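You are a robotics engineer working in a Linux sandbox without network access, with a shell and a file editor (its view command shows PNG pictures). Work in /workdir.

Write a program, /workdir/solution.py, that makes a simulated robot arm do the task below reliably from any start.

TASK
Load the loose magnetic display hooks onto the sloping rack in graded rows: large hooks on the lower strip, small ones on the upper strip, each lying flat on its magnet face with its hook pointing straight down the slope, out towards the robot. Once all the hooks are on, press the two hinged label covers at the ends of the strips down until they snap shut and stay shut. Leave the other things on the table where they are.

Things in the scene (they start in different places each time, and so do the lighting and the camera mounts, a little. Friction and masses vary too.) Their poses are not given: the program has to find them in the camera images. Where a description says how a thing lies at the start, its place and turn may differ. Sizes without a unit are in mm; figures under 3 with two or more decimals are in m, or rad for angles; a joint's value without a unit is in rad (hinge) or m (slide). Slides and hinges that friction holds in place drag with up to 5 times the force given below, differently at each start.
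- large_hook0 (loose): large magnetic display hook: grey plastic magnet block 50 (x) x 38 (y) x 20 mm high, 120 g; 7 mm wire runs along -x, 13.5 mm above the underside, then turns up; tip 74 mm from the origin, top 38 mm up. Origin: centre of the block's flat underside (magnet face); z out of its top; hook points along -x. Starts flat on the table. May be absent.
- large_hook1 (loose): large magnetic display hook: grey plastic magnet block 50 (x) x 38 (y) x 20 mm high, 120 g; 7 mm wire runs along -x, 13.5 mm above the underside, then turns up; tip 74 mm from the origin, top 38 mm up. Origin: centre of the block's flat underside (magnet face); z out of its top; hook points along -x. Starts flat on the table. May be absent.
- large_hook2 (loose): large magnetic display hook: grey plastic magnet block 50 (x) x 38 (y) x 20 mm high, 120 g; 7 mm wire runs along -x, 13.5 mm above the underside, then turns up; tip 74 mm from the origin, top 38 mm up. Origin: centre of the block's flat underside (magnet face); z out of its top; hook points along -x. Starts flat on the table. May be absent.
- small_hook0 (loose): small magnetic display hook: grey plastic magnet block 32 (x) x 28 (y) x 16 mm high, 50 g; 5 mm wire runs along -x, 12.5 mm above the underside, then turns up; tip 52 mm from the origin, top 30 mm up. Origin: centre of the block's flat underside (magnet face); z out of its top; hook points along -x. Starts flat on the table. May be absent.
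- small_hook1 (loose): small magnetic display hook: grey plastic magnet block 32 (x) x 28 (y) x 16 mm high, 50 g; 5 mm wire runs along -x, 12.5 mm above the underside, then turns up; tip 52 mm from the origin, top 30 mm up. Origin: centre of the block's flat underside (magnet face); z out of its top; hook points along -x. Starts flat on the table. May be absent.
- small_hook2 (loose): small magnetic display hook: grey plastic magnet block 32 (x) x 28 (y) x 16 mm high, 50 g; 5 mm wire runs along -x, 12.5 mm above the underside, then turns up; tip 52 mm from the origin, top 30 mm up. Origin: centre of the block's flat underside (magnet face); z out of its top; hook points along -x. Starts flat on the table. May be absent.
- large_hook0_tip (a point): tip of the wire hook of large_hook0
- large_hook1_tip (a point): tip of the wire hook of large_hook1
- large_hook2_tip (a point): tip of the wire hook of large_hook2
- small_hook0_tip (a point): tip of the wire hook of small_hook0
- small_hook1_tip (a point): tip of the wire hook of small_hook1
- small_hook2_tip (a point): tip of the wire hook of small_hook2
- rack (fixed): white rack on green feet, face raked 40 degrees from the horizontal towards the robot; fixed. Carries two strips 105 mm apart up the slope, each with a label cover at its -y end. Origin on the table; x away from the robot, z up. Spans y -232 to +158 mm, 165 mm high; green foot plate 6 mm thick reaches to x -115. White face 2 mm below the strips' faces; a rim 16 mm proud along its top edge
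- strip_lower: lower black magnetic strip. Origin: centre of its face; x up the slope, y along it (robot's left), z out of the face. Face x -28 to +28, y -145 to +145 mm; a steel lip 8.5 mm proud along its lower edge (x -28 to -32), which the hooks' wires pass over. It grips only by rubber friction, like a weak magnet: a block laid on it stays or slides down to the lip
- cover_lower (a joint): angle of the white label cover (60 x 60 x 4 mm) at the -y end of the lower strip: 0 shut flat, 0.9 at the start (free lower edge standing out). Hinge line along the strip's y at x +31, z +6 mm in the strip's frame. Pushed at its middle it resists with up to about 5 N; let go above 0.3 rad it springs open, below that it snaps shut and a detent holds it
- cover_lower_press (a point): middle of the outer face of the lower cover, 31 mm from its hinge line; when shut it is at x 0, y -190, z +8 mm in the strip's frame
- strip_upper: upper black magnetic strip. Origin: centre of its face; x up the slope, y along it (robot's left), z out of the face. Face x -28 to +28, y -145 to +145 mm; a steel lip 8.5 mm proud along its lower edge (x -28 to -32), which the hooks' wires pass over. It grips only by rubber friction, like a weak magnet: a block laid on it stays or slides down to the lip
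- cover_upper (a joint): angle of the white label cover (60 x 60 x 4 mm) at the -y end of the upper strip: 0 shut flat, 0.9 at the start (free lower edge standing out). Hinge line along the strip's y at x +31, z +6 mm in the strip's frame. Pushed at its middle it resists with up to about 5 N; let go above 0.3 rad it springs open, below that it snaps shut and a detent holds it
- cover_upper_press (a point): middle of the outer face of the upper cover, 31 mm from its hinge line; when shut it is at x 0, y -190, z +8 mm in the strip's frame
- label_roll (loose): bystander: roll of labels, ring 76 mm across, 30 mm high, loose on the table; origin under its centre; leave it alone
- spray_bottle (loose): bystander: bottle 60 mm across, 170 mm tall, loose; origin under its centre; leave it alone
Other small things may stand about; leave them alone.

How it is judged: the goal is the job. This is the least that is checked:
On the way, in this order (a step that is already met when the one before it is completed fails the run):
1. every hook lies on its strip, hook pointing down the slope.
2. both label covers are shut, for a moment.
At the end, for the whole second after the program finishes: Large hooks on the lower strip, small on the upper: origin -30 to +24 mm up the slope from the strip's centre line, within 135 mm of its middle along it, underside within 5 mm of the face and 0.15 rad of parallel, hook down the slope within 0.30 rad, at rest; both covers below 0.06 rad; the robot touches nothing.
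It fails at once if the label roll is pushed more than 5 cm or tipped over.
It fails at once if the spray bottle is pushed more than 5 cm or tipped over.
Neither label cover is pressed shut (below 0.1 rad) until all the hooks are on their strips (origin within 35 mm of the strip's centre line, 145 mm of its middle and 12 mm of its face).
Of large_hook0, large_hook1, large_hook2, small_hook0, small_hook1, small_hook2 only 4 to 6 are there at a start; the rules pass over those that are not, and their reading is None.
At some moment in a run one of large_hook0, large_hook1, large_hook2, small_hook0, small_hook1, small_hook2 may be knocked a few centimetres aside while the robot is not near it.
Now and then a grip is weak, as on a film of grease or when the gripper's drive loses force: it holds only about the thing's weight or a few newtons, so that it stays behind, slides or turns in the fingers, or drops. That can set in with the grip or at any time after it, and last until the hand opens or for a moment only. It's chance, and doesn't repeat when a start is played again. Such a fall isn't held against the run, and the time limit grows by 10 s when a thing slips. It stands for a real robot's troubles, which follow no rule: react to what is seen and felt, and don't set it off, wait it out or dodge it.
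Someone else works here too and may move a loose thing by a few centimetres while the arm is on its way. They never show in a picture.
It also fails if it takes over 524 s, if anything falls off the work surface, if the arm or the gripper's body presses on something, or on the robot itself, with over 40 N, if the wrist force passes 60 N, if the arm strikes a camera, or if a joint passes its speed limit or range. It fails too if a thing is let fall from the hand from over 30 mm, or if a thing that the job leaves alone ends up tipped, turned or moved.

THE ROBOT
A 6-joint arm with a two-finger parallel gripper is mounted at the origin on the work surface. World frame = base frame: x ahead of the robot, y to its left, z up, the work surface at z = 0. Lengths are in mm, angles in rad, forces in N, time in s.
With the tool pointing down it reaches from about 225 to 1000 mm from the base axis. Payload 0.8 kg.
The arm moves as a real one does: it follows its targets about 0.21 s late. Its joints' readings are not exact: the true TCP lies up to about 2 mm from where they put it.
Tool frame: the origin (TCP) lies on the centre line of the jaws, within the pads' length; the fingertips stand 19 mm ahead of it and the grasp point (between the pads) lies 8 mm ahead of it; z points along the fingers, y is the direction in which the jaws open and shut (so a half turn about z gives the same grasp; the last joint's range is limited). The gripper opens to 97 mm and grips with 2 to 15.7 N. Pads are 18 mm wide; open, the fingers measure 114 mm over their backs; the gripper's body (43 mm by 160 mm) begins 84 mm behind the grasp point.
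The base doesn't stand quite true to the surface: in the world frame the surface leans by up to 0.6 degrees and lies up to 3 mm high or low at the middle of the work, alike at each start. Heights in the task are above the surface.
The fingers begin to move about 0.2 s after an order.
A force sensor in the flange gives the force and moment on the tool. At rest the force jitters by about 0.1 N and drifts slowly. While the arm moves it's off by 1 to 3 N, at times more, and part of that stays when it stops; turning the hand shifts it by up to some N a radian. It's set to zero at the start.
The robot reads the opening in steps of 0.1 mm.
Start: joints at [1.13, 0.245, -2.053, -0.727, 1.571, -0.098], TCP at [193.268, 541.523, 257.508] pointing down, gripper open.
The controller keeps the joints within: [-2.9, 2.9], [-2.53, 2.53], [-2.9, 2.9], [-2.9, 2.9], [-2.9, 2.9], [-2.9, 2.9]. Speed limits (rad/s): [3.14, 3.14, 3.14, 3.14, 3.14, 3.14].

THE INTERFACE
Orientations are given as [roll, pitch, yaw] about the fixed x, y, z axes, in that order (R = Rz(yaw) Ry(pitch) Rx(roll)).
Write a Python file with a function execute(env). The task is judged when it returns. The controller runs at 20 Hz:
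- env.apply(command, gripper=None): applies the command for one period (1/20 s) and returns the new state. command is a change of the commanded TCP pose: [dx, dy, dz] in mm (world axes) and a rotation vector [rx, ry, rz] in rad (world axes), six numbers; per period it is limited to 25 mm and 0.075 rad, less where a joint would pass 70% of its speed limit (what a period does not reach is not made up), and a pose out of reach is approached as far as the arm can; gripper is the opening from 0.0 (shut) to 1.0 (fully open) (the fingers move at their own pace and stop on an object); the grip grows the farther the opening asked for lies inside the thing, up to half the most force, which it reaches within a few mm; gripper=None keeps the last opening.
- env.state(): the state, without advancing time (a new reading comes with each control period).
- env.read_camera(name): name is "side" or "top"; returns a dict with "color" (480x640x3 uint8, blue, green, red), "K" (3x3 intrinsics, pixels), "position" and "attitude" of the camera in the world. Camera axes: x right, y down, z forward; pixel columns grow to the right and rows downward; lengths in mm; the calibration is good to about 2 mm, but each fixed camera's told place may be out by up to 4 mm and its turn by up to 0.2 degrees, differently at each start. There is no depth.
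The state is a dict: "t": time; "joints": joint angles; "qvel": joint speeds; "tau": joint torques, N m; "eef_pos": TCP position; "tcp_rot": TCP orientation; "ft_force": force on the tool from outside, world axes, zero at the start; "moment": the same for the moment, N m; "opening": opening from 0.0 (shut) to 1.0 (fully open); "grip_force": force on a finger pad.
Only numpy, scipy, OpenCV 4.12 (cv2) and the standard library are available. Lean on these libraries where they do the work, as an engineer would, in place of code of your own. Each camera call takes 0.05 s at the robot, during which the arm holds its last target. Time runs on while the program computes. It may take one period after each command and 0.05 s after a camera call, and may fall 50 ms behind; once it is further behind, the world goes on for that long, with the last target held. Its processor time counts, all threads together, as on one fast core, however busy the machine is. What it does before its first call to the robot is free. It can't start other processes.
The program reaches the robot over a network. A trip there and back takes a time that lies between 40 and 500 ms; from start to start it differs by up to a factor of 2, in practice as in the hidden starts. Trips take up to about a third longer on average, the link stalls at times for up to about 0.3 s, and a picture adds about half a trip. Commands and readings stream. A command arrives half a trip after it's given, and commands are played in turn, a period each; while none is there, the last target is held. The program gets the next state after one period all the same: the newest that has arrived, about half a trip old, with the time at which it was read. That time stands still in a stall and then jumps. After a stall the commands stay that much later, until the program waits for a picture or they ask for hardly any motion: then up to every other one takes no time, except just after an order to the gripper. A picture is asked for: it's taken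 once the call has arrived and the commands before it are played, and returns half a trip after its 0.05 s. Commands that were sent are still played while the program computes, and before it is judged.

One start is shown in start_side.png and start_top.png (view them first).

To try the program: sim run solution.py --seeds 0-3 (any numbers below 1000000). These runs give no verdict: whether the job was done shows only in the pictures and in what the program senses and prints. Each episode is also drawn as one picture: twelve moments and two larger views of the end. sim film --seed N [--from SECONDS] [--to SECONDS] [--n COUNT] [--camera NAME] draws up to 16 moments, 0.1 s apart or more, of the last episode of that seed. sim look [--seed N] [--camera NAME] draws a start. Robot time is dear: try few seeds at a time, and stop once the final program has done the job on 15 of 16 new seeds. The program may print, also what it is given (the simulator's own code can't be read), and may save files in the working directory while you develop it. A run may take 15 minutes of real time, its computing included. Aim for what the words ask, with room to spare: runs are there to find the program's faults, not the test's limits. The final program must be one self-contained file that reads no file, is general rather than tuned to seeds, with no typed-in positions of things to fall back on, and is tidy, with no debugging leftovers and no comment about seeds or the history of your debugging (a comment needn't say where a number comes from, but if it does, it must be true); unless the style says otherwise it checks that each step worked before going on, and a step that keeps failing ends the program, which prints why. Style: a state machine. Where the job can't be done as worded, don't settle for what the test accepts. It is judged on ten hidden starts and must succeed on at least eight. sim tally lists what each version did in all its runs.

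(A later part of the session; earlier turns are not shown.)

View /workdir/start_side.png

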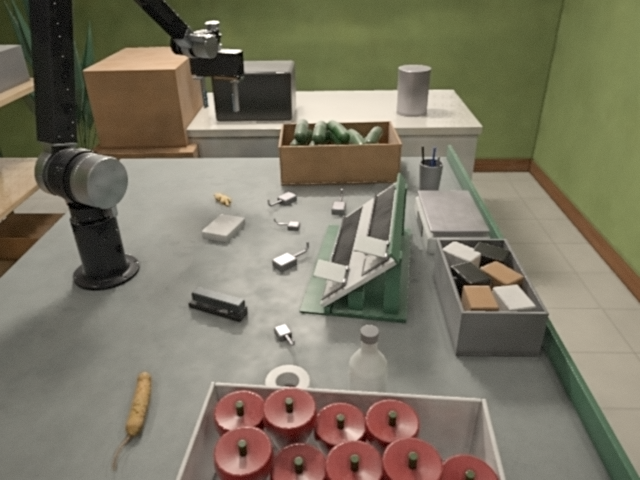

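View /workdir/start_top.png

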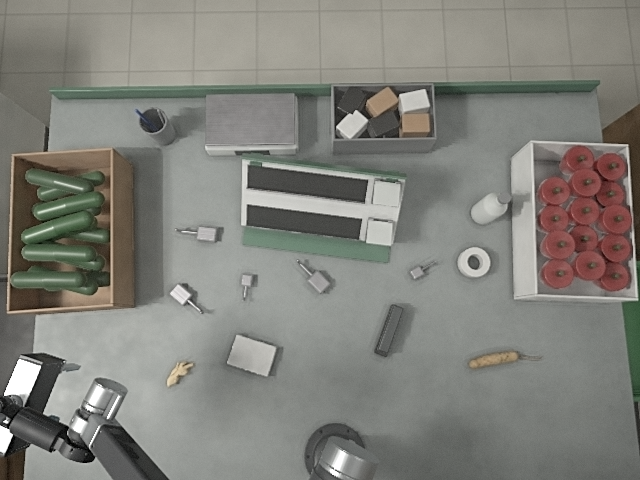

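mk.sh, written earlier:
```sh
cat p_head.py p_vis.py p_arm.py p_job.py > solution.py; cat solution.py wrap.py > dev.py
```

```bash
cd /workdir && ls && cat mk.sh wrap.py && cat p_head.py p_vis.py
```

```bash
cd /workdir && cat p_arm.py
```

```bash
cd /workdir && cat p_job.py; cat tumble.py; sim tally
```

```text
at.py
cap.py
cap2.py
data
dev.py
drop.py
dropx.py
ends.py
ex1.py
hk.py
kin.py
ld.py
lg.py
mk.sh
p_arm.py
p_head.py
p_job.py
p_vis.py
per.py
pics
rk.py
solution.py
start_side.png
start_top.png
sv.py
t.py
tumble.py
v.py
v2.py
vis.py
wrap.py
cat p_head.py p_vis.py p_arm.py p_job.py > solution.py; cat solution.py wrap.py > dev.py

import pickle as _pk, time as _tm
_execute = execute
class _Env:
    def __init__(s, env): s.env=env; s.pics=[]; s.log=[]
    def state(s): return s.env.state()
    def apply(s,c,g=None):
        r=s.env.apply(c,g); s.log.append((np.array(c),g,dict(r))); return r
    def read_camera(s,n):
        r=s.env.read_camera(n); s.pics.append((n,r,dict(s.env.state()))); return r
def execute(env):
    e=_Env(env)
    try: _execute(e)
    finally:
        name='/workdir/data/run_%d.pkl'%(abs(e.pics[0][1]['position'][0])*1000); print(name)
        _pk.dump((e.pics,e.log),open(name,'wb'))
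"""Load magnetic display hooks onto the sloping rack, then press its label covers shut.

A state machine (class Job) surveys the scene with the arm parked, moves one hook, and
surveys again, so hooks that slip, drop or are knocked away are simply found anew.
Things are located by fitting their outlines to the camera images; every move that may
end in contact is made under force guard. Units: mm, rad, N, s.
"""
import functools
import itertools
from collections import Counter, namedtuple

import cv2
import numpy as np
from scipy import ndimage, optimize
from scipy.spatial.transform import Rotation

# ---- The robot ----
PERIOD = 0.05
FULL_OPENING = 97.0
TIP = 19.0                  # fingertips ahead of the TCP
PAD_WIDTH = 18.0
FINGER_THICKNESS = 8.5
BODY = (43.0, 160.0)        # the gripper's body, across and along the jaw direction
SHOULDER_HEIGHT, SHOULDER_OFFSET = 245.5, 56.5
UPPER_ARM, FOREARM, WRIST_LINK, HAND = 490.5, 408.9, 147.5, 192.1
WRIST_RANGE = 2.85          # usable range of the last joint
BASE_RADIUS = 75.0          # the round plate that the robot stands on

# ---- The things ----
RAKE = np.radians(40)
STRIP_HEIGHT = 55.0         # centre of the lower strip above the table
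STRIP_PITCH = 105.0
STRIP_HALF = (28.0, 145.0)
COVER_Y = -190.0
COVER_FACE = 8.0            # outer face of a shut cover above the strip's face
COVER_OPEN = 0.9
BOTTLE_RADIUS, BOTTLE_HEIGHT = 30.0, 170.0

# row: its strip's centre line up the slope; seat and slots: where on that strip it is laid
Kind = namedtuple("Kind", "name length width height wire wire_z tip top row seat slots")
LARGE = Kind("large", 50, 38, 20, 7, 13.5, 74, 38, 0.0, 6.0, (95, 15, -65))
SMALL = Kind("small", 32, 28, 16, 5, 12.5, 52, 30, STRIP_PITCH, 0.0, (55, -25, -105))
KINDS = (LARGE, SMALL)

# For each way a hook can rest, the turn (rotation vector in its resting frame) after which it
# falls the right way when let go. One on its back is stood on its end first.
RIGHTING = {"flat": (0, 0, 0), "left": (0.72, 0, 0), "right": (-0.72, 0, 0),
            "end": (0, -0.8, 0), "back": (0, 1.24, 0)}

# ---- Motion ----
TRAVEL_HEIGHT = 215.0       # TCP height that clears the rack and the bottle
HOVER = 48.0                # clears the hooks and the other low things
CORRIDOR = -130.0           # hooks are carried this far in front of the lower strip's centre
LEAD = 2.6                  # a guarded move's target is never further ahead of the arm
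GAP = 3.0                   # fingertips above the surface while gripping
SHUT = 9.0                  # opening asked for in a grip: inside any block, outside any wire
RELEASE = 16.0              # how much wider than a block the fingers open to let it go
FIRM = 6.8                  # pad force of a sound grip


class Failure(Exception):
    """The job cannot go on; the message says why."""


def wrap(angle):
    return (angle + np.pi) % (2 * np.pi) - np.pi


def grid(*axes):
    """Every combination of the axes' values, one to a row."""
    return np.stack(np.meshgrid(*axes, indexing="ij"), -1).reshape(-1, len(axes)).astype(float)


def lay(points, poses):
    """Points of a thing (..., 3) laid at planar poses (n, 3: x, y, yaw) -> (n, ..., 3)."""
    points = np.asarray(points, float)
    x, y, yaw = np.atleast_2d(poses).T.reshape((3, -1) + (1,) * (points.ndim - 1))
    c, s = np.cos(yaw), np.sin(yaw)
    u, v, w = np.moveaxis(points, -1, 0)
    return np.stack([x + c * u - s * v, y + s * u + c * v, w + 0 * x], -1)


@functools.cache
def skin(kind):
    """Patches of a block's surface: points, and outward normals scaled by the patches' areas."""
    size, points, normals = np.array([kind.length, kind.width, kind.height]) - 1.0, [], []
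    for axis, sign in itertools.product(range(3), (1, -1)):
        spans = [((np.arange(n) + 0.5) / n - 0.5) * s for n, s in zip(np.round(size / 4), size)]
        spans[axis] = [sign * size[axis] / 2]
        face = grid(*spans) + (0, 0, kind.height / 2)
        area = size.prod() / size[axis] / len(face)
        points.append(face)
        normals.append(np.tile(np.eye(3)[axis] * sign * area, (len(face), 1)))
    return np.concatenate(points), np.concatenate(normals)


def wire_line(kind):
    """Points along a hook's wire from the block to the tip: eight on the straight, six on the bend."""
    rise = kind.top - kind.wire / 2 - kind.wire_z
    knee, bend = 0.5 * rise - kind.tip, np.linspace(0, 1, 7)[1:]
    x = np.r_[np.linspace(-kind.length / 2 - 3, knee, 8), 0.5 * rise * (1 - bend) ** 2 - kind.tip]
    return np.c_[x, 0 * x, kind.wire_z + np.r_[np.zeros(8), rise * bend]]


class Surface:
    """A plane to lie on: the table, or the rack's face with the lower strip's frame."""

    def __init__(self, origin=(0, 0, 0), yaw=0.0, rake=0.0):
        self.origin, self.yaw = np.array(origin, float), yaw
        self.axes = Rotation.from_euler("ZY", [yaw, -rake]).as_matrix()
        self.normal = self.axes[:, 2]
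        self.lean = -rake * self.axes[:, 1]

    def world(self, points):
        return np.asarray(points, float) @ self.axes.T + self.origin

    def local(self, points):
        return (np.asarray(points, float) - self.origin) @ self.axes


TABLE = Surface()


class Hook:
    """A hook resting on a surface, its block's centre over a planar pose there."""

    def __init__(self, kind, surface=TABLE, pose=(0, 0, 0), score=0.0, attitude="flat"):
        self.kind, self.surface, self.pose, self.score = kind, surface, np.array(pose, float), score
        self.centre = surface.world((*self.pose[:2], 0))
        self.disturbed = True       # no longer as it lay at the start
        self.set_attitude(attitude)

    def set_attitude(self, attitude):
        kind, self.attitude = self.kind, attitude
        droop = np.arctan2(kind.top - kind.height, kind.tip + kind.length / 2)
        roll, pitch = {"flat": (0, 0), "left": (-np.pi / 2, 0), "right": (np.pi / 2, 0),
                       "end": (0, np.pi / 2), "back": (np.pi, droop)}[attitude]
        self.turn = Rotation.from_euler("xy", (roll, pitch)).as_matrix()
        self.size = np.abs(self.turn) @ (kind.length, kind.width, kind.height)

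    def rest(self, points):
        """Points of the hook's own frame in its resting frame."""
        return (points - np.array([0, 0, self.kind.height / 2])) @ self.turn.T + (0, 0, self.size[2] / 2)

    def placed(self, points):
        """Points of the hook's own frame in the frame of its surface."""
        return lay(self.rest(points), self.pose)[0]

    def body(self):
        return np.r_[skin(self.kind)[0], wire_line(self.kind)]


Grasp = namedtuple("Grasp", "hook along across opening cost cramped")


# ======================================== Vision ========================================

class View:
    """One calibrated picture: its log brightness, edge strength and departure from the table's grey."""

    def __init__(self, frame, shift=(0, 0, 0)):
        self.color = frame["color"].astype(np.float32)
        self.shade = np.log(self.color.mean(2) + 10)
        soft = cv2.GaussianBlur(self.shade, (0, 0), 0.8)
        self.slopes = np.array([cv2.Sobel(soft, -1, 1, 0), cv2.Sobel(soft, -1, 0, 1)]) / 8
        self.edges = np.hypot(*self.slopes)
        hue = cv2.GaussianBlur(np.log(self.color + 10) - self.shade[..., None], (0, 0), 1)
        self.tint = np.linalg.norm(hue - np.median(hue[::4, ::4], (0, 1)), axis=2)
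        self.position = np.asarray(frame["position"], float) + shift
        axes = Rotation.from_euler("xyz", frame["attitude"]).as_matrix()
        self.matrix = np.asarray(frame["K"]) @ axes.T

    def project(self, points):
        q = (points - self.position) @ self.matrix.T
        return q[..., :2] / q[..., 2:]

    def sample(self, points, image=None):
        u, v = np.moveaxis(self.project(points), -1, 0)
        image = self.shade if image is None else image
        return ndimage.map_coordinates(image, [v, u], order=1, mode="nearest")

    def contrast(self, pairs, scale=0.4):
        """How much brighter (-1 to 1) the first of each pair of points (..., 2, 3) is."""
        shade = self.sample(pairs)
        return np.tanh((shade[..., 0] - shade[..., 1]) / scale)


def ramp(value, low, high):
    return np.clip((value - low) / (high - low), 0, 1)


def polish(score, pose, steps):
    """Climb to the nearest maximum of score(poses); returns the pose and its score."""
    pose, steps = np.asarray(pose, float), np.asarray(steps, float)
    simplex = np.vstack([np.zeros(len(pose)), np.eye(len(pose))])
    best = optimize.minimize(lambda q: -score((pose + q * steps)[None])[0], simplex[0],
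                             method="Nelder-Mead",
                             options=dict(initial_simplex=simplex, xatol=0.05, fatol=1e-3))
    return pose + best.x * steps, -best.fun


def search(score, poses, steps):
    """The best of the poses, polished."""
    scores = np.concatenate([score(part) for part in np.array_split(poses, len(poses) // 4000 + 1)])
    return polish(score, poses[scores.argmax()], steps)


def straddle(start, end, ahead, behind, count=10):
    """Pairs of points on either side of a line, set off from it by ahead and behind."""
    line = np.linspace(start, end, count)
    return np.stack([line + ahead, line + behind], 1)


def camera_shift(top):
    """Correction of the top camera's place that puts the robot's base plate at the origin."""
    angle = np.radians(np.arange(-35, 95, 2.0))
    ray = np.c_[np.cos(angle), np.sin(angle), 0 * angle]
    pairs = np.stack([ray * (BASE_RADIUS + 1.5), ray * (BASE_RADIUS - 1.5)], 1)
    span = np.arange(-10, 10.5, 1.0)
    centre, score = search(lambda p: top.contrast(pairs + np.c_[p, 0 * p[:, 0]][:, None, None]).mean(1),
                           grid(span, span), (1, 1))
    return np.r_[-centre, 0] if score > 0.2 else np.zeros(3)


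def find_rack(top):
    """Fit the two black strips on the white face."""
    slope = Surface((0, 0, STRIP_HEIGHT), 0, RAKE)
    a, b = STRIP_HALF

    def scorer(reach, count):
        up, left = np.array([reach, 0, 0]), np.array([0, reach, 0])
        pairs = slope.world(np.concatenate([
            lines for row in (0, STRIP_PITCH) for lines in (
                straddle((row + a, -135, 0), (row + a, 95, 0), up, -up, 2 * count),
                straddle((row - 16, b, 0), (row + 18, b, 0), left, -left, count),
                straddle((row - 16, -b, 0), (row + 18, -b, 0), -left, left, count))]))
        return lambda poses: top.contrast(lay(pairs, poses), 1.0).mean(1)

    poses = grid(np.arange(420, 760, 6), np.arange(-350, 351, 8), np.arange(-0.48, 0.49, 0.04))
    pose, _ = search(scorer(6, 3), poses, (3, 3, 0.02))
    pose, score = polish(scorer(2, 12), pose, (2, 2, 0.01))
    if score < 0.4:
        raise Failure("the rack is not to be seen")
    return Surface((pose[0], pose[1], STRIP_HEIGHT), pose[2], RAKE)


def rack_coordinates(rack, points):
    """World points in the level frame under the lower strip's centre (x away, y left)."""
    return lay(np.asarray(points, float) - rack.origin * (1, 1, 0), (0, 0, -rack.yaw))[0]


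def under_rack(rack, points, front=-30.0):
    x, y, _ = np.moveaxis(rack_coordinates(rack, points), -1, 0)
    return (x > front) & (x < 260) & (y > -245) & (y < 170)


def find_bottle(top, side, rack):
    """Centre of the bottle's foot, from its outline in both pictures."""
    def ring(radius, z, angles):
        ray = np.c_[np.cos(angles), np.sin(angles), 0 * angles]
        return np.stack([ray * (radius - 2), ray * (radius + 2)], 1) + (0, 0, z)

    def flanks(radius, low, high, reach):
        out = np.array([0, reach, 0])
        return [straddle((0, s * radius, low), (0, s * radius, high), -s * out, s * out, 8) for s in (1, -1)]

    r, cap = BOTTLE_RADIUS, 13
    from_top = np.array([ring(r, 2, np.linspace(1.9, 2 * np.pi - 1.9, 8)), *flanks(r, 10, 110, 2),
                         ring(cap + 1, BOTTLE_HEIGHT, np.linspace(0, 2 * np.pi, 8, endpoint=False))])
    from_side = np.array(flanks(r, 70, 110, 7) + flanks(cap, BOTTLE_HEIGHT - 18, BOTTLE_HEIGHT, 7))

    def facing(view, places):
        away = places - view.position[:2]
        return np.c_[places, np.arctan2(away[:, 1], away[:, 0])]

    def score(places):
        edges = np.abs(top.contrast(lay(from_top, facing(top, places)), 0.15)).mean(2)
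        profile = np.abs(side.contrast(lay(from_side, facing(side, places)), 0.15).mean(2))
        inside = lay(from_top[:3, :, 0] * (0.6, 0.6, 1), facing(top, places))
        mottle = np.abs(np.diff(top.sample(inside), axis=2)).mean((1, 2))
        return edges.mean(1) + edges.min(1) + 0.6 * profile.mean(1) - 6 * mottle

    places = grid(np.arange(250, 780, 4), np.arange(-520, 521, 4))
    places = places[~under_rack(rack, np.c_[places, 0 * places[:, 0]], -80)]
    return search(score, places, (2, 2))[0]


def hook_pairs(kind):
    """Bright and dark points across the four edges of a block's top and both sides of its wire."""
    a, b, h, z = kind.length / 2, kind.width / 2, kind.height, kind.wire_z + 2
    x, y, _ = np.eye(3)
    edges = [straddle((s * a, 5 - b, h), (s * a, b - 5, h), -5.2 * s * x, 0.3 * s * x) for s in (1, -1)]
    edges += [straddle((5 - a, s * b, h), (a - 5, s * b, h), -5.2 * s * y, 0.3 * s * y) for s in (1, -1)]
    edges += [straddle((-a - 4, 0, z), (11 - kind.tip, 0, z), 0, s * (kind.wire / 2 + 1.6) * y)
              for s in (1, -1)]
    return np.array(edges)


def block_candidates(top, rack, kind):
    """Poses (up to a half turn) at which the table shows a dark-rimmed patch of a block's size."""
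    cell, half = 2.0, 18
    xs, ys = np.arange(220, 750, cell), np.arange(-530, 531, cell)
    points = grid(xs, ys, [kind.height]).reshape(len(xs), len(ys), 3)
    plan = top.sample(points).astype(np.float32)
    yaws, scores = np.arange(0, np.pi, np.pi / 20), []
    bins = (np.arange(-half, half + 2) - 0.5) * cell
    for pairs in lay(hook_pairs(kind)[:4], grid([0], [0], yaws)):
        edges = []
        for edge in pairs:
            bright, dark = (np.histogram2d(*edge[:, i, :2].T, bins)[0] for i in (0, 1))
            edges.append(cv2.filter2D(plan, -1, (bright - dark) / len(edge)))
        scores.append(np.minimum(edges, 0.3).mean(0) + np.min(edges, 0))
    best, turn = np.max(scores, 0), np.argmax(scores, 0)
    peak = (best == ndimage.maximum_filter(best, 7)) & (best > 0.2) & ~under_rack(rack, points)
    return np.c_[points[peak][:, :2], yaws[turn[peak]]]


def distinct(hooks, spacing=26):
    """The best of each group of fits that claim the same place."""
    kept = []
    for hook in sorted(hooks, key=lambda h: -h.score):
        if all(np.linalg.norm(hook.centre - other.centre) > spacing for other in kept):
            kept.append(hook)
    return kept


def likeness(top, kind, pose):
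    """How like a hook this fit is: a whole rim, a wire, no colour, and bare table around it."""
    edges = top.contrast(lay(hook_pairs(kind), pose), 0.15)[0].mean(1)
    block, ridge = np.abs(edges[:4]), edges[4:].mean()
    wire = grid(np.linspace(-kind.length / 2 - 6, 4 - kind.tip, 8), np.linspace(-5, 5, 5), [kind.wire_z + 2])
    wire = np.sort(top.sample(lay(wire, pose), top.edges).reshape(8, 5).mean(1))[1]
    tint = top.sample(lay(skin(kind)[0] * (0.7, 0.7, 0) + (0, 0, kind.height), pose), top.tint).mean()
    a, b, end = kind.length / 2 + 20, kind.width / 2 + 20, -kind.tip - 20
    corners = np.array([(a, b), (-a, b), (-a, 22), (end, 22), (end, -22), (-a, -22), (-a, -b), (a, -b)])
    around = np.linspace(corners, np.roll(corners, 1, 0), 10, endpoint=False).reshape(-1, 2)
    around = lay(np.c_[around, np.full(len(around), 10)], pose)
    shade = top.sample(around)
    rough = np.maximum(ramp(top.sample(around, top.edges), 0.02, 0.05),
                       ramp(shade - np.median(shade), 0.15, 0.3)).mean()
    return (block.mean() + 0.5 * block.min() + 0.5 * ridge + 0.5 * ramp(wire, 0, 0.03)
            - 2 * min(rough, 0.4) - 1.5 * ramp(tint, 0.04, 0.11))


def find_table_hooks(top, rack, bottle):
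    """Hooks lying flat on the table, best fit first."""
    found = []
    outline = top.project(np.linspace((*bottle, 0), (*bottle, BOTTLE_HEIGHT), 10))
    turns = grid([0], [0], np.arange(0, 2 * np.pi, np.pi / 40))
    for kind in KINDS:
        pairs = hook_pairs(kind)
        for start in block_candidates(top, rack, kind):
            if np.linalg.norm(outline - top.project(np.r_[start[:2], 0]), axis=1).min() > 12:
                pose, _ = search(lambda p: top.contrast(lay(pairs, p)).mean((1, 2)),
                                 start + turns, (1.5, 1.5, 0.06))
                found.append(Hook(kind, TABLE, pose, likeness(top, kind, pose)))
    return [hook for hook in distinct(found) if hook.score > 1.4]


def outline_scorer(view, slopes, model):
    """Score of a resting hook's poses by the picture's slopes across its creases and its wire."""
    kind, eye = model.kind, np.eye(3)
    half = np.array([kind.length, kind.width, kind.height]) / 2 - 1
    lines, faces = [], []
    for (i, j, k), a, b in itertools.product(((0, 1, 2), (1, 2, 0), (2, 0, 1)), (1, -1), (1, -1)):
        middle = half * (a * eye[j] + b * eye[k]) + (0, 0, kind.height / 2)
        lines.append(np.linspace(middle - 0.9 * half * eye[i], middle + 0.9 * half * eye[i], 5))
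        faces.append((a * eye[j], b * eye[k]))
    lines, wire = model.rest(np.array(lines)), model.rest(wire_line(kind))
    faces = np.array(faces) @ model.turn.T

    def along(points, offset):
        pixels = view.project(points)
        step, middle = np.diff(pixels, axis=-2), (pixels[..., 1:, :] + pixels[..., :-1, :]) / 2
        length = np.linalg.norm(step, axis=-1) + 1e-6
        normal = step[..., ::-1] * (1, -1) / length[..., None]
        u, v = np.moveaxis(middle + offset * normal, -1, 0)
        return length, sum(ndimage.map_coordinates(slopes[i], [v, u], order=1) * normal[..., i] for i in (0, 1))

    def score(poses, offset=0):
        sight = view.position - np.r_[poses[:, :2].mean(0), 0]
        visible = (lay(faces, poses * (0, 0, 1)) @ sight).max(2) > 0
        length, across = along(lay(lines, poses) - offset, 0)
        block = (visible[..., None] * length * (np.tanh(np.abs(across) / 0.05) - 0.4)).sum((1, 2))
        (length, left), (_, right) = (along(lay(wire, poses) - offset, side) for side in (1.2, -1.2))
        return block + 3 * (length * (np.tanh(np.abs(left - right) / 0.07) - 0.4)).sum(1)
    return score


def side_shift(side, hooks):
    """Correction of the side camera's place that makes it agree with the top camera on the hooks."""
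    scorers = [(outline_scorer(side, side.slopes, hook), hook.pose[None]) for hook in hooks]

    def score(shifts):
        return np.array([sum(scorer(pose, (x, 0, z))[0] for scorer, pose in scorers) for x, z in shifts])

    (x, z), _ = search(score, grid(np.arange(-9, 10, 3), np.arange(-9, 10, 3)), (1, 1))
    return np.array([x, 0, z])


def blot(image, view, points, margin=0):
    """Clear the part of an image that the points enclose."""
    hull = cv2.convexHull(view.project(points).round().astype(np.int32))
    cv2.fillConvexPoly(image, hull, 0)
    if margin:
        cv2.polylines(image, [hull], True, 0, 2 * margin)


def find_stray_hook(kind, views, first_views, rack, others):
    """A hook in any attitude on the table, from the edges that are new and no other hook's."""
    slopes = []
    for view, first in zip(views, first_views):
        new = ramp(np.hypot(*(view.slopes - first.slopes)) / (view.edges + 0.01), 0.2, 0.6)
        for other in others:
            for part in (skin(other.kind)[0], wire_line(other.kind)):
                blot(new, view, other.surface.world(other.placed(part)), 2)
        slopes.append(view.slopes * new)
    places = grid(np.arange(230, 740, 4), np.arange(-470, 471, 4), [15])
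    places = places[~under_rack(rack, places)]
    busy = views[0].sample(places, cv2.GaussianBlur(np.tanh(np.hypot(*slopes[0]) / 0.05), (0, 0), 4))
    fits, turns = [], np.arange(0, 2 * np.pi, np.pi / 12)
    for _ in range(3):
        distance = np.linalg.norm(places - places[busy.argmax()], axis=1)
        starts = places[(distance < 45) & (busy > 0.6 * busy.max()), :2]
        poses = np.c_[np.repeat(starts, len(turns), 0), np.tile(turns, len(starts))]
        for attitude in RIGHTING:
            model = Hook(kind, attitude=attitude)
            scorers = [outline_scorer(view, slope, model) for view, slope in zip(views, slopes)]

            def score(poses):
                return sum(scorer(poses) for scorer in scorers)

            for start in poses[np.argsort(-score(poses))[:4]]:
                fits.append(Hook(kind, TABLE, *polish(score, start, (2, 2, 0.1)), attitude))
        busy[distance < 45] = 0
        if busy.max() < 0.4:
            break
    best = max(fits, key=lambda hook: hook.score)
    return best if best.score > 25 else None


def held_upside_down(before, now, kind, pose, height):
    """Whether the wire of a hook held level at this height bends down in the side picture."""
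    change = cv2.GaussianBlur(now.shade - before.shade, (0, 0), 0.7)
    thin = ramp(np.abs(change - cv2.medianBlur(cv2.medianBlur(change, 5), 5)), 0.02, 0.1)
    offsets = grid(np.arange(-14, 15), [0], height + np.arange(-10, 11))[:, None]
    fits = []
    for attitude in ("flat", "back"):
        wire = Hook(kind, TABLE, pose, attitude=attitude).placed(wire_line(kind))
        seen = now.sample(wire + offsets, thin)
        fits.append((seen[:, 2:8].mean(1) + 2 * seen[:, 8:].mean(1)).max())
    print("wire", fits)
    return fits[1] > fits[0]


def find_rack_hooks(top, empty, rack):
    """Hooks on the rack's face, from what has changed since it was empty."""
    change = top.shade - empty.shade
    change -= np.median(change)
    a, b = STRIP_HALF
    black, white = (np.median(empty.sample(rack.world(grid([x], np.arange(-b, b, 10), [0]))))
                    for x in (0, STRIP_PITCH / 2))
    on_strip, on_green = empty.shade < (black + white) / 2 - 0.2, empty.tint > 0.09
    greyed = ramp(1 - top.tint / (empty.tint + 1e-3), 0.15, 0.65)
    covered = np.select([on_green, on_strip], [greyed, ramp(change, 0.05, 0.45)],
                        ramp(np.abs(change), 0.1, 0.6))
    touched = np.where(on_strip & ~on_green, covered, np.maximum(covered, ramp(np.abs(change), 0.05, 0.3)))
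    sight = (top.position - rack.origin) @ rack.axes
    sight /= np.linalg.norm(sight)

    def fit(kind, poses):
        points, normals = skin(kind)
        wire = wire_line(kind) + grid([0], (0, 8, -8), [0])[:, None]

        def block(poses):
            area = np.maximum(lay(normals, poses * (0, 0, 1)) @ sight, 0)
            return (area * (2 * top.sample(rack.world(lay(points, poses)), covered) - 1)).sum(1)

        def whole(poses):
            lines = top.sample(rack.world(lay(wire, poses)), touched).mean(2)
            return block(poses) + (lines @ (2, -0.6, -0.6) - 0.6) * kind.wire * kind.tip

        start, _ = search(block, poses, (2, 2, 0.1))
        near = grid((-3, 0, 3), (-3, 0, 3), np.arange(0, 2 * np.pi, np.pi / 24))
        pose, score = search(whole, start + near, (2, 2, 0.1))
        pose, _ = polish(block, pose, (1, 1, 0))
        return Hook(kind, rack, np.r_[pose[:2], wrap(pose[2])], score)

    # From the top down, so that no hook claims the wire of one above it.
    found, turns = [], np.arange(0, np.pi, np.pi / 6)
    places = grid(np.arange(STRIP_PITCH + a + 8, -a - 8, -4), np.arange(-b - 10, b + 10, 4), [12])
    while True:
        places = places[top.sample(rack.world(places), cv2.blur(covered, (7, 7))) > 0.7]
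        if not len(places):
            return found
        near = np.linalg.norm(places - places[0], axis=1) < 32
        starts, places = places[near, :2], places[~near]
        poses = np.c_[np.repeat(starts, len(turns), 0), np.tile(turns, len(starts))]
        hook = max((fit(kind, poses) for kind in KINDS), key=lambda hook: hook.score)
        if hook.score > 350:
            found.append(hook)
            block = rack.world(hook.placed(skin(hook.kind)[0]))
            blot(covered, top, block)
            blot(touched, top, block)
            blot(touched, top, rack.world(hook.placed(wire_line(hook.kind))), 2)


def is_seated(hook):
    """Whether a hook on the rack lies behind the lip of its own strip, pointing down the slope."""
    x, y, yaw = hook.pose
    at_lip = hook.kind.length / 2 - STRIP_HALF[0]
    return at_lip - 7 < x - hook.kind.row < 20 and abs(y) < 130 and abs(yaw) < 0.2


def cover_change(before, after, rack, row):
    """How much two pictures differ where a cover stands while it is open."""
    reach, y = grid(np.linspace(30, 56, 8), np.linspace(-25, 25, 12)).T
    points = rack.world(np.c_[row + 31 - reach * np.cos(COVER_OPEN), COVER_Y + y,
                              6 + reach * np.sin(COVER_OPEN)])
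    return np.percentile(np.abs(after.sample(points) - before.sample(points)), 80)


def stayed_put(before, after, hook):
    """Correlation of two pictures from one camera, where the hook lay in the first."""
    points = np.r_[skin(hook.kind)[0] * (1.3, 1.3, 1), wire_line(hook.kind)]
    points = hook.surface.world(hook.placed(points))
    detail = [view.sample(points, view.shade - cv2.GaussianBlur(view.shade, (0, 0), 4))
              for view in (before, after)]
    return np.corrcoef(*detail)[0, 1]


class Plan:
    """A map of the occupied places on a surface."""

    CELL = 2.0

    def __init__(self, low, high):
        self.low = np.array(low, float)
        self.axes = [np.arange(a, b, self.CELL) for a, b in zip(low, high)]
        self.taken = np.zeros([len(axis) for axis in self.axes], bool)

    def points(self, z):
        return grid(*self.axes, [z]).reshape(*self.taken.shape, 3)

    def cells(self, points):
        index = np.round((points[..., :2] - self.low) / self.CELL).astype(int)
        return tuple(np.moveaxis(np.clip(index, 0, np.array(self.taken.shape) - 1), -1, 0))

    def under(self, hooks, margin):
        """The cells within a margin of the hooks."""
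        marks = np.zeros_like(self.taken)
        for hook in hooks:
            marks[self.cells(hook.placed(hook.body()))] = True
        return ndimage.binary_dilation(marks, iterations=int(margin / self.CELL))

    def distances(self, hooks=()):
        """Function giving points' distances to what is there, hooks added (negative inside)."""
        taken = ndimage.binary_fill_holes(self.under(hooks, 2)) | self.taken
        field = ndimage.distance_transform_edt(~taken) - ndimage.distance_transform_edt(taken)
        return lambda points: self.CELL * field[self.cells(points)]


class Clutter:
    """What the hand must keep clear of: low things for its fingers, tall ones for its body."""

    def __init__(self, top, rack, bottle, hooks):
        self.hooks = hooks
        low, tall = (Plan((100, -700), (860, 700)) for _ in range(2))

        def stands_out(points):
            grey = np.exp(top.sample(points))
            table = cv2.medianBlur((grey - 10).astype(np.uint8), 101) + 10.0
            shade = cv2.GaussianBlur(np.log(grey / table), (0, 0), 1)
            return (shade > 0.2) | (shade < -0.5) | (top.sample(points, top.tint) > 0.11)

        floor = low.points(15)
        loose = low.under([hook for hook in hooks if hook.surface is TABLE], 12)
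        marks = (stands_out(floor) & ~under_rack(rack, floor, -110) & ~loose).astype(np.uint8)
        for contour in cv2.findContours(marks, cv2.RETR_EXTERNAL, cv2.CHAIN_APPROX_SIMPLE)[0]:
            if max(cv2.boundingRect(contour)[2:]) * Plan.CELL < 150:
                cv2.fillConvexPoly(marks, cv2.convexHull(contour), 1)
        low.taken = (marks > 0) | under_rack(rack, floor, -40)

        # Anything broad is taken for a crate, with its rim this high.
        rims = tall.points(140)
        behind = top.position + (rims - top.position) * top.position[2] / (top.position[2] - 140)
        labels, _ = ndimage.label(stands_out(rims) & ~under_rack(rack, behind, -130)
                                  & ~under_rack(rack, rims, -130))
        broad = [i + 1 for i, box in enumerate(ndimage.find_objects(labels))
                 if max(side.stop - side.start for side in box) * Plan.CELL > 200]
        tall.taken = np.isin(labels, broad) | (np.linalg.norm(rims[..., :2] - bottle, axis=2) < BOTTLE_RADIUS)
        self.headroom = tall.distances()

        face = Plan((-120, -240), (200, 220))
        x, y, _ = np.moveaxis(face.points(0), -1, 0)
        face.taken = (y < COVER_Y + 32) | (x > STRIP_PITCH + 42)
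        self.plans = {TABLE: low, rack: face}

    def room(self, surface, apart_from):
        """Function giving the distances of points on a surface to all but one hook."""
        return self.plans[surface].distances(
            [hook for hook in self.hooks if hook.surface is surface and hook is not apart_from])
```

```text

# ======================================== Motion ========================================

def first_joint(position):
    return np.arctan2(position[1], position[0]) - np.arcsin(SHOULDER_OFFSET / np.hypot(*position[:2]))


def wrist_angle(position, yaw):
    """The last joint's angle with the hand at this place and yaw."""
    return first_joint(position) - yaw


def hand_rotation(yaw, lean):
    yaw = np.asarray(yaw, float)
    return Rotation.from_rotvec(lean) * Rotation.from_euler("xyz", np.stack([np.pi + 0 * yaw, 0 * yaw, yaw], -1))


def wrist_joints(positions, rotations):
    """For hand poses: the last three joints' angles and the height of the first of them."""
    axis = rotations.apply((0, 0, 1))
    wrist = positions - HAND * axis
    q1 = first_joint(wrist.T)
    unturn = Rotation.from_euler("z", -q1[:, None])
    axis, wrist = unturn.apply(axis), unturn.apply(wrist)
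    pitch, sideways = np.arctan2(-axis[:, 2], axis[:, 0]), np.arcsin(axis[:, 1])
    x, z = wrist[:, 0] - WRIST_LINK * np.sin(pitch), wrist[:, 2] - WRIST_LINK * np.cos(pitch)
    rise = z - SHOULDER_HEIGHT
    elbow = np.arccos(np.clip((x ** 2 + rise ** 2 - UPPER_ARM ** 2 - FOREARM ** 2)
                              / (2 * UPPER_ARM * FOREARM), -1, 1))
    q2 = np.arctan2(x, rise) - np.arctan2(FOREARM * np.sin(elbow), UPPER_ARM + FOREARM * np.cos(elbow))
    flange = Rotation.from_euler("YZ", np.c_[pitch, sideways]).inv() * unturn * rotations
    _, left, up = flange.apply((1, 0, 0)).T
    return pitch - q2 - elbow, np.pi / 2 + sideways, np.arctan2(-left, up), z


class Arm:
    """Keeps the commanded pose: position, yaw about the tool's axis, and lean from the vertical."""

    def __init__(self, env):
        self.env, self.state = env, env.state()
        self.position, self.lean = self.tcp, np.zeros(3)
        self.yaw = float(self.state["tcp_rot"][2])
        self.rotation = Rotation.from_euler("xyz", self.state["tcp_rot"])

    @property
    def tcp(self):
        return np.array(self.state["eef_pos"], float)

    @property
    def opening(self):
        return self.state["opening"] * FULL_OPENING

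    @property
    def time(self):
        return self.state["t"]

    def step(self, position=None, yaw=None, lean=None, opening=None):
        position = self.position if position is None else position
        self.yaw = self.yaw if yaw is None else yaw
        self.lean = self.lean if lean is None else lean
        rotation = hand_rotation(self.yaw, self.lean)
        command = np.r_[position - self.position, (rotation * self.rotation.inv()).as_rotvec()]
        self.state = self.env.apply(command, None if opening is None else opening / FULL_OPENING)
        self.position, self.rotation = np.array(position, float), rotation

    def move(self, position, yaw=None, lean=None, speed=200.0, swing=False, proceed=None):
        """Go smoothly in a line, or in a swing about the base. False if proceed() stopped it."""
        def pack(p, yaw, lean):
            place = (np.hypot(p[0], p[1]), np.arctan2(p[1], p[0]), p[2]) if swing else p
            return np.r_[place, yaw, lean]

        start = pack(self.position, self.yaw, self.lean)
        end = pack(position, self.yaw if yaw is None else yaw, self.lean if lean is None else lean)
        change = end - start
        length = np.linalg.norm(change[:3] * (1, max(start[0], end[0]), 1) if swing else change[:3])
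        duration = np.pi / 2 * max(length / speed, np.linalg.norm(change[3:]) / 1.3)
        duration = max(duration, np.sqrt(length / 150), 0.2)
        count = int(duration / PERIOD) + 1
        for share in (1 - np.cos(np.pi * np.arange(1, count + 1) / count)) / 2:
            q = start + share * change
            place = np.array([q[0] * np.cos(q[1]), q[0] * np.sin(q[1]), q[2]]) if swing else q[:3]
            self.step(place, q[3], q[4:])
            if proceed and not proceed():
                return False
        return True

    def wait(self, done, limit):
        """Hold the pose until done() has been true for a few readings; False on time-out."""
        start, since = self.time, None
        while self.time - start < limit:
            self.step()
            since = (self.time if since is None else since) if done() else None
            if since is not None and self.time - since >= 0.15:
                return True
        return False

    def settle(self):
        """Wait for the arm to arrive; motion that the controller cut short is made up."""
        def arrived():
            return (np.linalg.norm(self.tcp - self.position) < 3
                    and np.abs(self.state["qvel"]).max() < 0.015)

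        for _ in range(2):
            if self.wait(arrived, 3.0):
                return
            goal, self.position = self.position, self.tcp
            self.rotation = Rotation.from_euler("xyz", self.state["tcp_rot"])
            self.move(goal, speed=50)
        if not self.wait(arrived, 3.0):
            raise Failure(f"the arm does not reach {self.position.round()}")

    def open(self, opening):
        self.step(opening=opening)
        return self.wait(lambda: abs(self.opening - opening) < 1.5, 3.0)

    def grip(self):
        """Close the fingers until they stop, and let the grip build up."""
        before, recent = self.opening, []

        def stopped():
            recent.append(self.opening)
            return self.opening < before - 2 and np.ptp(recent[-4:]) < 0.3

        self.step(opening=SHUT)
        self.wait(stopped, 3.0)
        self.wait(lambda: True, 1.0)

    def holding(self):
        return self.opening > SHUT + 4

    def force(self):
        """The mean force over a few readings at rest."""
        readings = []
        for _ in range(5):
            self.step()
            readings.append(self.state["ft_force"])
        return np.mean(readings, 0)

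    def feel(self, goal, threshold, back, lead=LEAD, proceed=None):
        """Creep towards a goal until something pushes back, then draw back a little.

        The target never leads the reported position by more than lead, which bounds the force
        however late the readings are. Returns the TCP position at contact, or None.
        """
        self.settle()
        zero, start, start_tcp = self.force(), self.position, self.tcp
        length = np.linalg.norm(goal - start)
        direction, sent = (goal - start) / length, 0.0
        best, best_time = 0.0, self.time
        while True:
            gone = (self.tcp - start_tcp) @ direction
            if (zero - self.state["ft_force"]) @ direction > threshold:
                contact = self.tcp
                # Joint friction swallows a small retreat, so break free first and then come back.
                self.step(start + (gone - 6) * direction)
                self.wait(lambda: (contact - self.tcp) @ direction > 1, 2.0)
                self.move(start + (gone - back) * direction)
                self.settle()
                return contact
            if gone > best + 0.3:
                best, best_time = gone, self.time
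            if gone > length - 1 or self.time - best_time > 4 or (proceed and not proceed()):
                return None
            sent = max(sent, min(sent + 10 * PERIOD, gone + lead, length))
            self.step(start + sent * direction)
```

```text

# ======================================= Planning =======================================

def finger_points(along, across, opening):
    """Points under both fingers, in the frame of the hook."""
    pad = grid(np.linspace(-PAD_WIDTH / 2, PAD_WIDTH / 2, 5), (0, FINGER_THICKNESS), [0])
    pad[:, 1] += opening / 2
    return np.r_[pad, pad * (1, -1, 1)] + (along, across, 0)


def plan_grasp(hook, clutter):
    """Where along the block to grip and how wide to open on each side, for the most clearance."""
    room = clutter.room(hook.surface, hook)
    body = grid(*(np.linspace(-size / 2, size / 2, 5) for size in BODY), [0])
    reach = max(hook.size[0] / 2 - 12, 0) if hook.attitude in ("flat", "left", "right") else 0
    gaps = (4, 6, 9, 14, 20, 28, 38, 48) if hook.size[2] < hook.size[1] else (4, 6, 9, 14)
    options = []
    for along, left, right in itertools.product((0, reach / 2, -reach / 2, reach, -reach), gaps, gaps):
        opening, across = hook.size[1] + left + right, (left - right) / 2
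        if opening > FULL_OPENING:
            continue
        fingers = room(lay(finger_points(along, across, opening), hook.pose))
        headroom = clutter.headroom(hook.surface.world(lay(body + (along, across, 0), hook.pose))).min()
        cost = (0.04 * abs(along) + 0.008 * (left + right)
                + 3 * (np.exp(-left / 2.5) + np.exp(-right / 2.5))
                + 3 * np.exp(-max(fingers.min(), 0) / 3.5) + 2 * np.mean(fingers < 0)
                + 0.04 * max(0, 15 - headroom))
        options.append(Grasp(hook, along, across, opening, cost, fingers.min() < 6 or headroom < 5))
    return min(options, key=lambda grasp: grasp.cost)


def space_needed(grasp):
    """Points under a held hook and the fingers that open to let it go."""
    kind = grasp.hook.kind
    return np.r_[skin(kind)[0][::9], wire_line(kind), finger_points(grasp.along, 0, kind.width + RELEASE)]


def plan_slot(grasp, rack, clutter):
    """A free place along the hook's strip, one of its evenly spaced slots if possible."""
    kind = grasp.hook.kind
    slots = np.r_[kind.slots, np.arange(-110, 116, 5)]
    poses = grid([kind.row + kind.seat], slots, [0])
    room = clutter.room(rack, grasp.hook)(lay(space_needed(grasp), poses)).min(1)
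    return slots[np.minimum(room, 8).argmax()]


def plan_set_down(hook, grip, flipped, rack, clutter):
    """Hand pose (TCP, yaw, lean) at which to let a held hook go on the table, in a free place.

    grip is the TCP in the hook's resting frame. The hand leans so that the hook falls towards
    lying flat, and the hook ends turned so that the wrist can take it to the rack.
    """
    tilt = Rotation.from_rotvec(RIGHTING[hook.attitude])
    held = tilt.apply(hook.rest(hook.body()) - grip)
    poses = grid(np.arange(260, 560, 12), np.arange(-360, 361, 12), np.arange(0, 2 * np.pi, np.pi / 16))
    poses = poses[(np.hypot(poses[:, 0], poses[:, 1]) > 320)
                  & (rack_coordinates(rack, poses)[:, 0] < CORRIDOR + 10)]
    positions = poses * (1, 1, 0) - (0, 0, held[:, 2].min())
    leans = lay(tilt.as_rotvec(), poses * (0, 0, 1))
    yaws = first_joint(poses.T) - wrap(wrist_angle(poses.T, poses[:, 2] + np.pi * flipped))
    q4, q5, q6, wrist_height = wrist_joints(positions, hand_rotation(yaws, leans))
    usable = ((q4 > -2.6) & (np.abs(q5 - np.pi / 2) < 1.1) & (np.abs(q6) < 2.5) & (wrist_height > 100)
              & (np.abs(wrist_angle(poses.T, yaws)) < 2.5))
    poses, positions, yaws, leans = poses[usable], positions[usable], yaws[usable], leans[usable]

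    room = clutter.room(TABLE, hook)
    fallen = held[::9] + tilt.apply((0, 0, 15))
    fingers = tilt.apply(finger_points(0, 0, hook.size[1] + RELEASE) - (0, 0, TIP))
    free = room(lay(np.r_[held[::9], held[-14:], fallen, fingers], poses)).min(1)
    hand = tilt.apply(np.r_[grid((-22, 22), np.linspace(-80, 80, 5), (76, 130)),
                            grid((-45, 45), (-45, 45), (HAND - 30, HAND + 45))])
    low = hand[hand[:, 2] + positions[0, 2] < HOVER + 5]
    hand = lay(hand, poses)
    turned = np.abs(wrap(poses[:, 2] - hook.pose[2] - hook.surface.yaw))
    cost = (np.linalg.norm(positions - hook.centre, axis=1) + 20 * turned
            + 30 * np.maximum(0, (25 if tilt.magnitude() else 16) - free)
            + 20 * np.maximum(0, 10 - room(lay(low, poses)).min(1, initial=10))
            + 20 * np.maximum(0, 20 - clutter.headroom(hand).min(1))
            + 20 * np.maximum(0, (95 if tilt.magnitude() else 30) + rack_coordinates(rack, hand)[..., 0].max(1))
            + 500 * (np.abs(wrap(wrist_angle(poses.T, poses[:, 2]))) > WRIST_RANGE - 0.35))
    best = cost.argmin()
    print("set down", poses[best], cost[best], free[best])
    return positions[best], yaws[best], leans[best]


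# ===================================== State machine ====================================

class Job:
    """Each state is a method that returns the next state, or None when the job is done."""

    def __init__(self, env):
        self.env = env
        self.setbacks = Counter()
        self.total = Counter()      # hooks of each kind
        self.misread = []           # places where the fingers did not find the block that was seen
        self.open_covers = None     # side picture from before the covers were pressed
        self.doubted = None         # where a hook last seemed to have been moved from

    def run(self):
        state = self.start
        while state:
            state = state()

    def report(self, text):
        print(f"[{self.arm.time:5.1f} s] {text}")

    def setback(self, what, limit=5):
        """Note a failed step, and give up on one that keeps failing."""
        self.report(what)
        self.setbacks[what] += 1
        if self.setbacks[what] >= limit:
            raise Failure(f"{what}, {limit} times")

    def look(self, camera):
        return View(self.env.read_camera(camera), self.shifts[camera])

    def find_hooks(self, top, bottle):
        """All hooks that can be found: on the rack, flat on the table, and then in any attitude."""
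        hooks = find_rack_hooks(top, self.first[0], self.rack)
        flat = find_table_hooks(top, self.rack, bottle)
        for hook in flat:
            hook.disturbed = stayed_put(self.first[0], top, hook) < 0.9
        hooks += [hook for hook in flat if not hook.disturbed]
        for hook in flat:
            if (hook.disturbed and Counter(h.kind for h in hooks)[hook.kind] < self.total[hook.kind]
                    and all(np.linalg.norm(hook.centre - place) > 15 for place in self.misread)):
                hooks.append(hook)
        for kind in (self.total - Counter(hook.kind for hook in hooks)).elements():
            stray = find_stray_hook(kind, (top, self.side), self.first, self.rack, hooks)
            hooks += [stray] if stray else []
        return hooks

    def follow(self, legs):
        """Carry the hook through poses; False as soon as it is gone."""
        return all(self.arm.move(*leg, speed=250, proceed=self.arm.holding) for leg in legs)

    def before_slot(self):
        """The place in the corridor from which the held hook goes up to its slot."""
        level = Surface(self.rack.origin * (1, 1, 0), self.rack.yaw)
        return level.world((CORRIDOR, self.slot, TIP + GAP + HOVER))

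    def way_out(self):
        """Legs that bring a lifted hook to the corridor in front of the rack."""
        arm, level = self.arm, Surface(self.rack.origin * (1, 1, 0), self.rack.yaw)
        x, y, _ = level.local(arm.position)
        if x < CORRIDOR + 20:
            return []
        clear = level.world((CORRIDOR, y, TIP + GAP + HOVER))
        wrist = np.clip(wrist_angle(clear, arm.yaw), -2.7, 2.7)
        return [(clear, first_joint(clear) - wrist, TABLE.lean)]

    def start(self):
        """Register both cameras, find the rack and count the hooks."""
        top, side = self.env.read_camera("top"), self.env.read_camera("side")
        self.arm = Arm(self.env)
        self.parking = self.arm.position, self.arm.yaw, TABLE.lean
        self.shifts = {"top": camera_shift(View(top))}
        top = View(top, self.shifts["top"])
        self.rack = find_rack(top)
        hooks = find_table_hooks(top, self.rack, find_bottle(top, View(side), self.rack))
        if not hooks:
            raise Failure("no hook is to be seen")
        self.total = Counter(hook.kind for hook in hooks)
        self.shifts["side"] = side_shift(View(side), hooks)
        self.first = top, View(side, self.shifts["side"])
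        self.report(f"found {self.total[LARGE]} large and {self.total[SMALL]} small hooks")
        return self.survey

    def withdraw(self):
        """Leave along the tool's axis and park out of the cameras' way."""
        arm = self.arm
        if arm.lean.any():
            height = self.rack.local(arm.position)[2] - TIP
            arm.move(arm.position + max(0, HOVER - height) * self.rack.normal)
        arm.move(np.r_[arm.position[:2], max(arm.position[2], TRAVEL_HEIGHT)], speed=300)
        arm.move(*self.parking, speed=500, swing=True)
        arm.settle()
        return self.survey

    def survey(self):
        """Account for every hook, and choose what to do next."""
        top, self.side, rack = self.look("top"), self.look("side"), self.rack
        bottle = find_bottle(top, self.side, rack)
        hooks = self.find_hooks(top, bottle)
        self.report(" ".join("%s%s%s%.2f" % (h.kind.name[0], h.attitude[:2] if h.disturbed and h.surface is TABLE else "", h.pose.round(2).tolist(), h.score) for h in hooks))
        self.clutter = Clutter(top, rack, bottle, hooks)
        todo = [hook for hook in hooks if hook.surface is TABLE or not is_seated(hook)]
        if todo:
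            self.grasp = min((plan_grasp(hook, self.clutter) for hook in todo),
                             key=lambda g: g.cost + 0.5 * (g.hook.kind is LARGE) - (g.hook.surface is rack))
            self.slot = plan_slot(self.grasp, rack, self.clutter)
            return self.reach
        if self.total - Counter(hook.kind for hook in hooks):
            self.setback("a hook is nowhere to be seen", 2)
            return self.survey
        return self.check_covers

    def reach(self):
        """Hover over the hook, turned half round if the wrist's range demands it, and look again."""
        arm, grasp, hook = self.arm, self.grasp, self.grasp.hook
        surface = hook.surface
        self.spot = surface.world(lay((grasp.along, grasp.across, TIP), hook.pose)[0])
        hover = self.spot + (60 + hook.rest(hook.body())[:, 2].max()) * surface.normal
        wrist = wrap(wrist_angle(hover, hook.pose[2] + surface.yaw))
        self.flipped = abs(wrist) > (WRIST_RANGE if surface is TABLE else WRIST_RANGE - 0.35)
        yaw = first_joint(hover) - (wrap(wrist + np.pi) if self.flipped else wrist)
        arm.step(opening=grasp.opening)
        arm.move(np.r_[hover[:2], max(hover[2], TRAVEL_HEIGHT)], yaw, surface.lean, speed=500, swing=True)
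        arm.move(hover, speed=250)
        arm.settle()
        self.sure = stayed_put(self.side, self.look("side"), hook) > 0.75
        if not self.sure and (self.doubted is None or np.linalg.norm(self.doubted - hook.centre) > 3):
            self.doubted = hook.centre
            self.setback("the hook seems to have been moved", 8)
            return self.withdraw
        return self.descend

    def descend(self):
        """Lower the fingers beside the block, from higher up and more gently where it is tight."""
        arm, hook = self.arm, self.grasp.hook
        normal = hook.surface.normal
        wary = self.grasp.cramped or hook.disturbed or not self.sure
        start = max(hook.size[2] + 5, HOVER if wary else 0)
        arm.move(self.spot + start * normal, speed=150)
        lead = 0.8 * LEAD if wary else LEAD
        if hook.attitude in ("flat", "back"):
            self.grip_height = GAP
            contact = arm.feel(self.spot - 10 * normal, 4, GAP, lead)
            arrived = contact is not None and (contact - self.spot) @ normal < 10
            print("contact", contact is not None and (contact - self.spot) @ normal, self.grasp[1:])
        else:
            self.grip_height = hook.size[2] / 2
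            arrived = arm.feel(self.spot + self.grip_height * normal, 4, GAP, lead) is None
        if not arrived:
            self.setback("the fingers did not get down beside the block")
            self.misread.append(hook.centre)
            return self.withdraw
        return self.grip

    def grip(self):
        arm, hook = self.arm, self.grasp.hook
        arm.grip()
        self.width = arm.opening
        self.as_seen = abs(self.width - hook.size[1]) < 4
        if not (self.as_seen or hook.surface is self.rack and arm.holding()):
            self.setback("the fingers did not close on the block")
            self.misread.append(hook.centre)
            arm.open(max(self.grasp.opening, self.width + 4))
            return self.withdraw
        if arm.state["grip_force"] < FIRM:
            self.setback("the grip is weak", 12)
            arm.open(self.width + RELEASE / 2)
            return self.grip
        return self.lift

    def lift(self):
        hook = self.grasp.hook
        if not self.follow([(self.arm.position + HOVER * hook.surface.normal,)]):
            return self.lost
        if hook.attitude not in ("flat", "back") or not self.as_seen:
            return self.set_down
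        if hook.disturbed:
            return self.inspect
        return self.set_down if self.flipped else self.carry

    def lost(self):
        self.setback("the hook slipped from the fingers", 8)
        self.arm.open(self.width + RELEASE)
        return self.withdraw

    def inspect(self):
        """Show a hook that may have tumbled to the side camera, to see which way up it is."""
        arm, rack, hook = self.arm, self.rack, self.grasp.hook
        front, yaw = self.before_slot(), rack.yaw
        if not self.follow(self.way_out() + [(front, yaw, TABLE.lean)]):
            return self.lost
        arm.settle()
        picture = self.look("side")
        if not arm.holding():
            return self.lost
        yaw += np.pi * self.flipped
        pose = (*lay((-self.grasp.along, 0, 0), (*front[:2], yaw))[0, :2], yaw)
        upside_down = held_upside_down(self.side, picture, hook.kind, pose, HOVER)
        hook.set_attitude("back" if upside_down else "flat")
        return self.set_down if upside_down or self.flipped else self.carry

    def set_down(self):
        """Put the hook on the table, turned or tipped so that it is easier to take next time."""
        arm, hook, up = self.arm, self.grasp.hook, TABLE.normal
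        grip = np.array([self.grasp.along, 0, TIP + self.grip_height])
        spot, yaw, lean = plan_set_down(hook, grip, self.flipped, self.rack, self.clutter)
        above = spot + (HOVER + 10) * up
        if not self.follow(self.way_out() + [(above, yaw, TABLE.lean), (above, yaw, lean)]):
            return self.lost
        arm.settle()
        if not self.follow([(spot + (14 if self.as_seen else HOVER) * up,)]):
            return self.lost
        contact = arm.feel(spot - 25 * up, 4, 1.5, proceed=arm.holding)
        if not arm.holding():
            return self.lost
        if contact is None:
            raise Failure("felt no table under the hook")
        arm.open(self.width + (7 if hook.attitude in ("left", "right") else RELEASE))
        arm.move(arm.position + 55 * Rotation.from_rotvec(lean).apply(up), speed=60)
        arm.move(arm.position + 90 * up, lean=TABLE.lean)
        self.setback(f"a {hook.kind.name} hook had to be set down again", 7)
        print(hook.attitude, contact - spot)
        return self.withdraw

    def carry(self):
        """Take the hook along the front of the rack and up the slope to its place."""
        rack, grasp, kind = self.rack, self.grasp, self.grasp.hook.kind
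        slot = self.slot
        self.spot = rack.world((kind.row + kind.seat + grasp.along, slot, TIP + GAP))
        lane = grid(np.arange(-30, kind.row, 5), slot + np.arange(-25, 26, 5), [0])
        clear = self.clutter.room(rack, grasp.hook)(lane).min() > 5
        legs = self.way_out() + [(self.before_slot(), rack.yaw, TABLE.lean)]
        legs.append((rack.world((0, slot, TIP + GAP + (20 if clear else HOVER))), rack.yaw, rack.lean))
        if not clear:
            legs.append((self.spot + HOVER * rack.normal,))
        legs.append((self.spot + 12 * rack.normal,))
        self.shifted = False
        return self.place if self.follow(legs) else self.lost

    def place(self):
        """Press the magnet face onto the strip and let go."""
        arm, rack, kind = self.arm, self.rack, self.grasp.hook.kind
        contact = arm.feel(self.spot - 12 * rack.normal, 6, 1.5, proceed=self.arm.holding)
        if not self.arm.holding():
            return self.lost
        if contact is None:
            raise Failure("felt no strip under the hook")
        height = (contact - self.spot) @ rack.normal
        if height > 5 and not self.shifted:
            self.report("early contact, perhaps with the lip: trying further up the strip")
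            self.shifted, self.spot = True, self.spot + 10 * rack.axes[:, 0]
            legs = [(arm.position + 5 * rack.normal,), (self.spot + (height + 4) * rack.normal,)]
            return self.place if self.follow(legs) else self.lost
        if not arm.open(self.width + RELEASE):
            raise Failure("the fingers do not open")
        self.report(f"laid a {kind.name} hook on its strip %.1f" % height)
        return self.withdraw

    def check_covers(self):
        self.open_covers = self.open_covers or self.side
        print([cover_change(self.open_covers, self.side, self.rack, kind.row) for kind in KINDS])
        self.rows = [kind.row for kind in reversed(KINDS)
                     if cover_change(self.open_covers, self.side, self.rack, kind.row) < 0.12]
        if not self.rows:
            self.report("done: every hook is on its strip and both covers are shut")
            return None
        if self.side is not self.open_covers:
            self.setback("a cover is still open", 3)
        return self.press

    def press(self):
        """Push the open covers down to their stops with the shut fingers."""
        arm, rack = self.arm, self.rack

        def over(row, x, z):
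            return rack.world((row + x, COVER_Y, TIP + z))

        arm.step(opening=0)
        arm.move(np.r_[over(self.rows[0], 20, 75)[:2], TRAVEL_HEIGHT + 40], rack.yaw - np.pi / 2,
                 0.9 * rack.lean, speed=500, swing=True)
        for row in self.rows:
            arm.move(over(row, 20, 75))
            arm.move(over(row, 17, 48))
            arm.move(over(row, 3, COVER_FACE + 8), speed=40)
            contact = arm.feel(over(row, 3, 0), 10, 3)
            if contact is None or abs(rack.local(contact)[2] - TIP - COVER_FACE) > 5:
                self.setback("a cover did not stop where it should", 4)
            else:
                self.report("pressed a cover down %.1f" % (rack.local(contact)[2] - TIP))
            arm.move(over(row, 3, 75))
        return self.withdraw


def execute(env):
    try:
        Job(env).run()
    except Failure as reason:
        print(f"Stopped: {reason}")

def execute(env):
    J=Job(env); J.start(); J.survey(); a=J.arm; rng=np.random.default_rng(int(J.rack.origin[0]*100))
    for h in J.clutter.hooks:
        if abs(h.pose[1])>330 or h.pose[0]>520: continue
        p=np.r_[h.pose[:2],TIP+4]; w=wrap(wrist_angle(p,h.pose[2])); w=wrap(w+np.pi) if abs(w)>1.6 else w
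        a.step(opening=h.kind.width+20); a.move(p+(0,0,130),first_joint(p)-w,np.zeros(3),speed=450,swing=True)
        if stayed_put(J.side,View(env.read_camera('side')),h)<.75: continue
        a.move(p,speed=200); a.settle(); a.grip(h.kind.width); a.move(p+(0,0,75),speed=250)
        rad=np.r_[p[:2]/np.hypot(*p[:2]),0]*np.sign(p[1])
        a.move(p+(-30,0,85),first_joint(p)-rng.uniform(-1.6,1.6),rad*1.0,speed=250); a.wait(lambda:True,1); a.open(90); a.move(a.position+(0,0,80),lean=np.zeros(3),speed=300)
    J.withdraw(); env.read_camera('top'); env.read_camera('side')
version 1, cap.py: 16 runs, on seeds 0-15; peak wrist force 0 N, highest fall 0 mm, largest shift of a thing to be left alone 0 mm
version 2, ex1.py: 1 runs, on seeds 0; peak wrist force 28 N, highest fall 22 mm, largest shift of a thing to be left alone 0 mm
version 3, dev.py: 3 runs, on seeds 0-2; peak wrist force 36 N, highest fall 1 mm, largest shift of a thing to be left alone 5 mm
version 4, cap2.py: 32 runs, on seeds 16-47; peak wrist force 0 N, highest fall 0 mm, largest shift of a thing to be left alone 0 mm
version 5, dev.py: 2 runs, on seeds 3-4; peak wrist force 36 N, highest fall 1 mm, largest shift of a thing to be left alone 0 mm
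version 6, drop.py: 2 runs, on seeds 1,3; peak wrist force 61 N, highest fall 37 mm, largest shift of a thing to be left alone 0 mm
version 7, dev.py: 6 runs, on seeds 4-9; peak wrist force 43 N, highest fall 1 mm, largest shift of a thing to be left alone 0 mm
version 8, t.py: 5 runs, on seeds 10,12-15; peak wrist force 2 N, highest fall 72 mm, largest shift of a thing to be left alone 0 mm
The program as it stands hasn't run.
```

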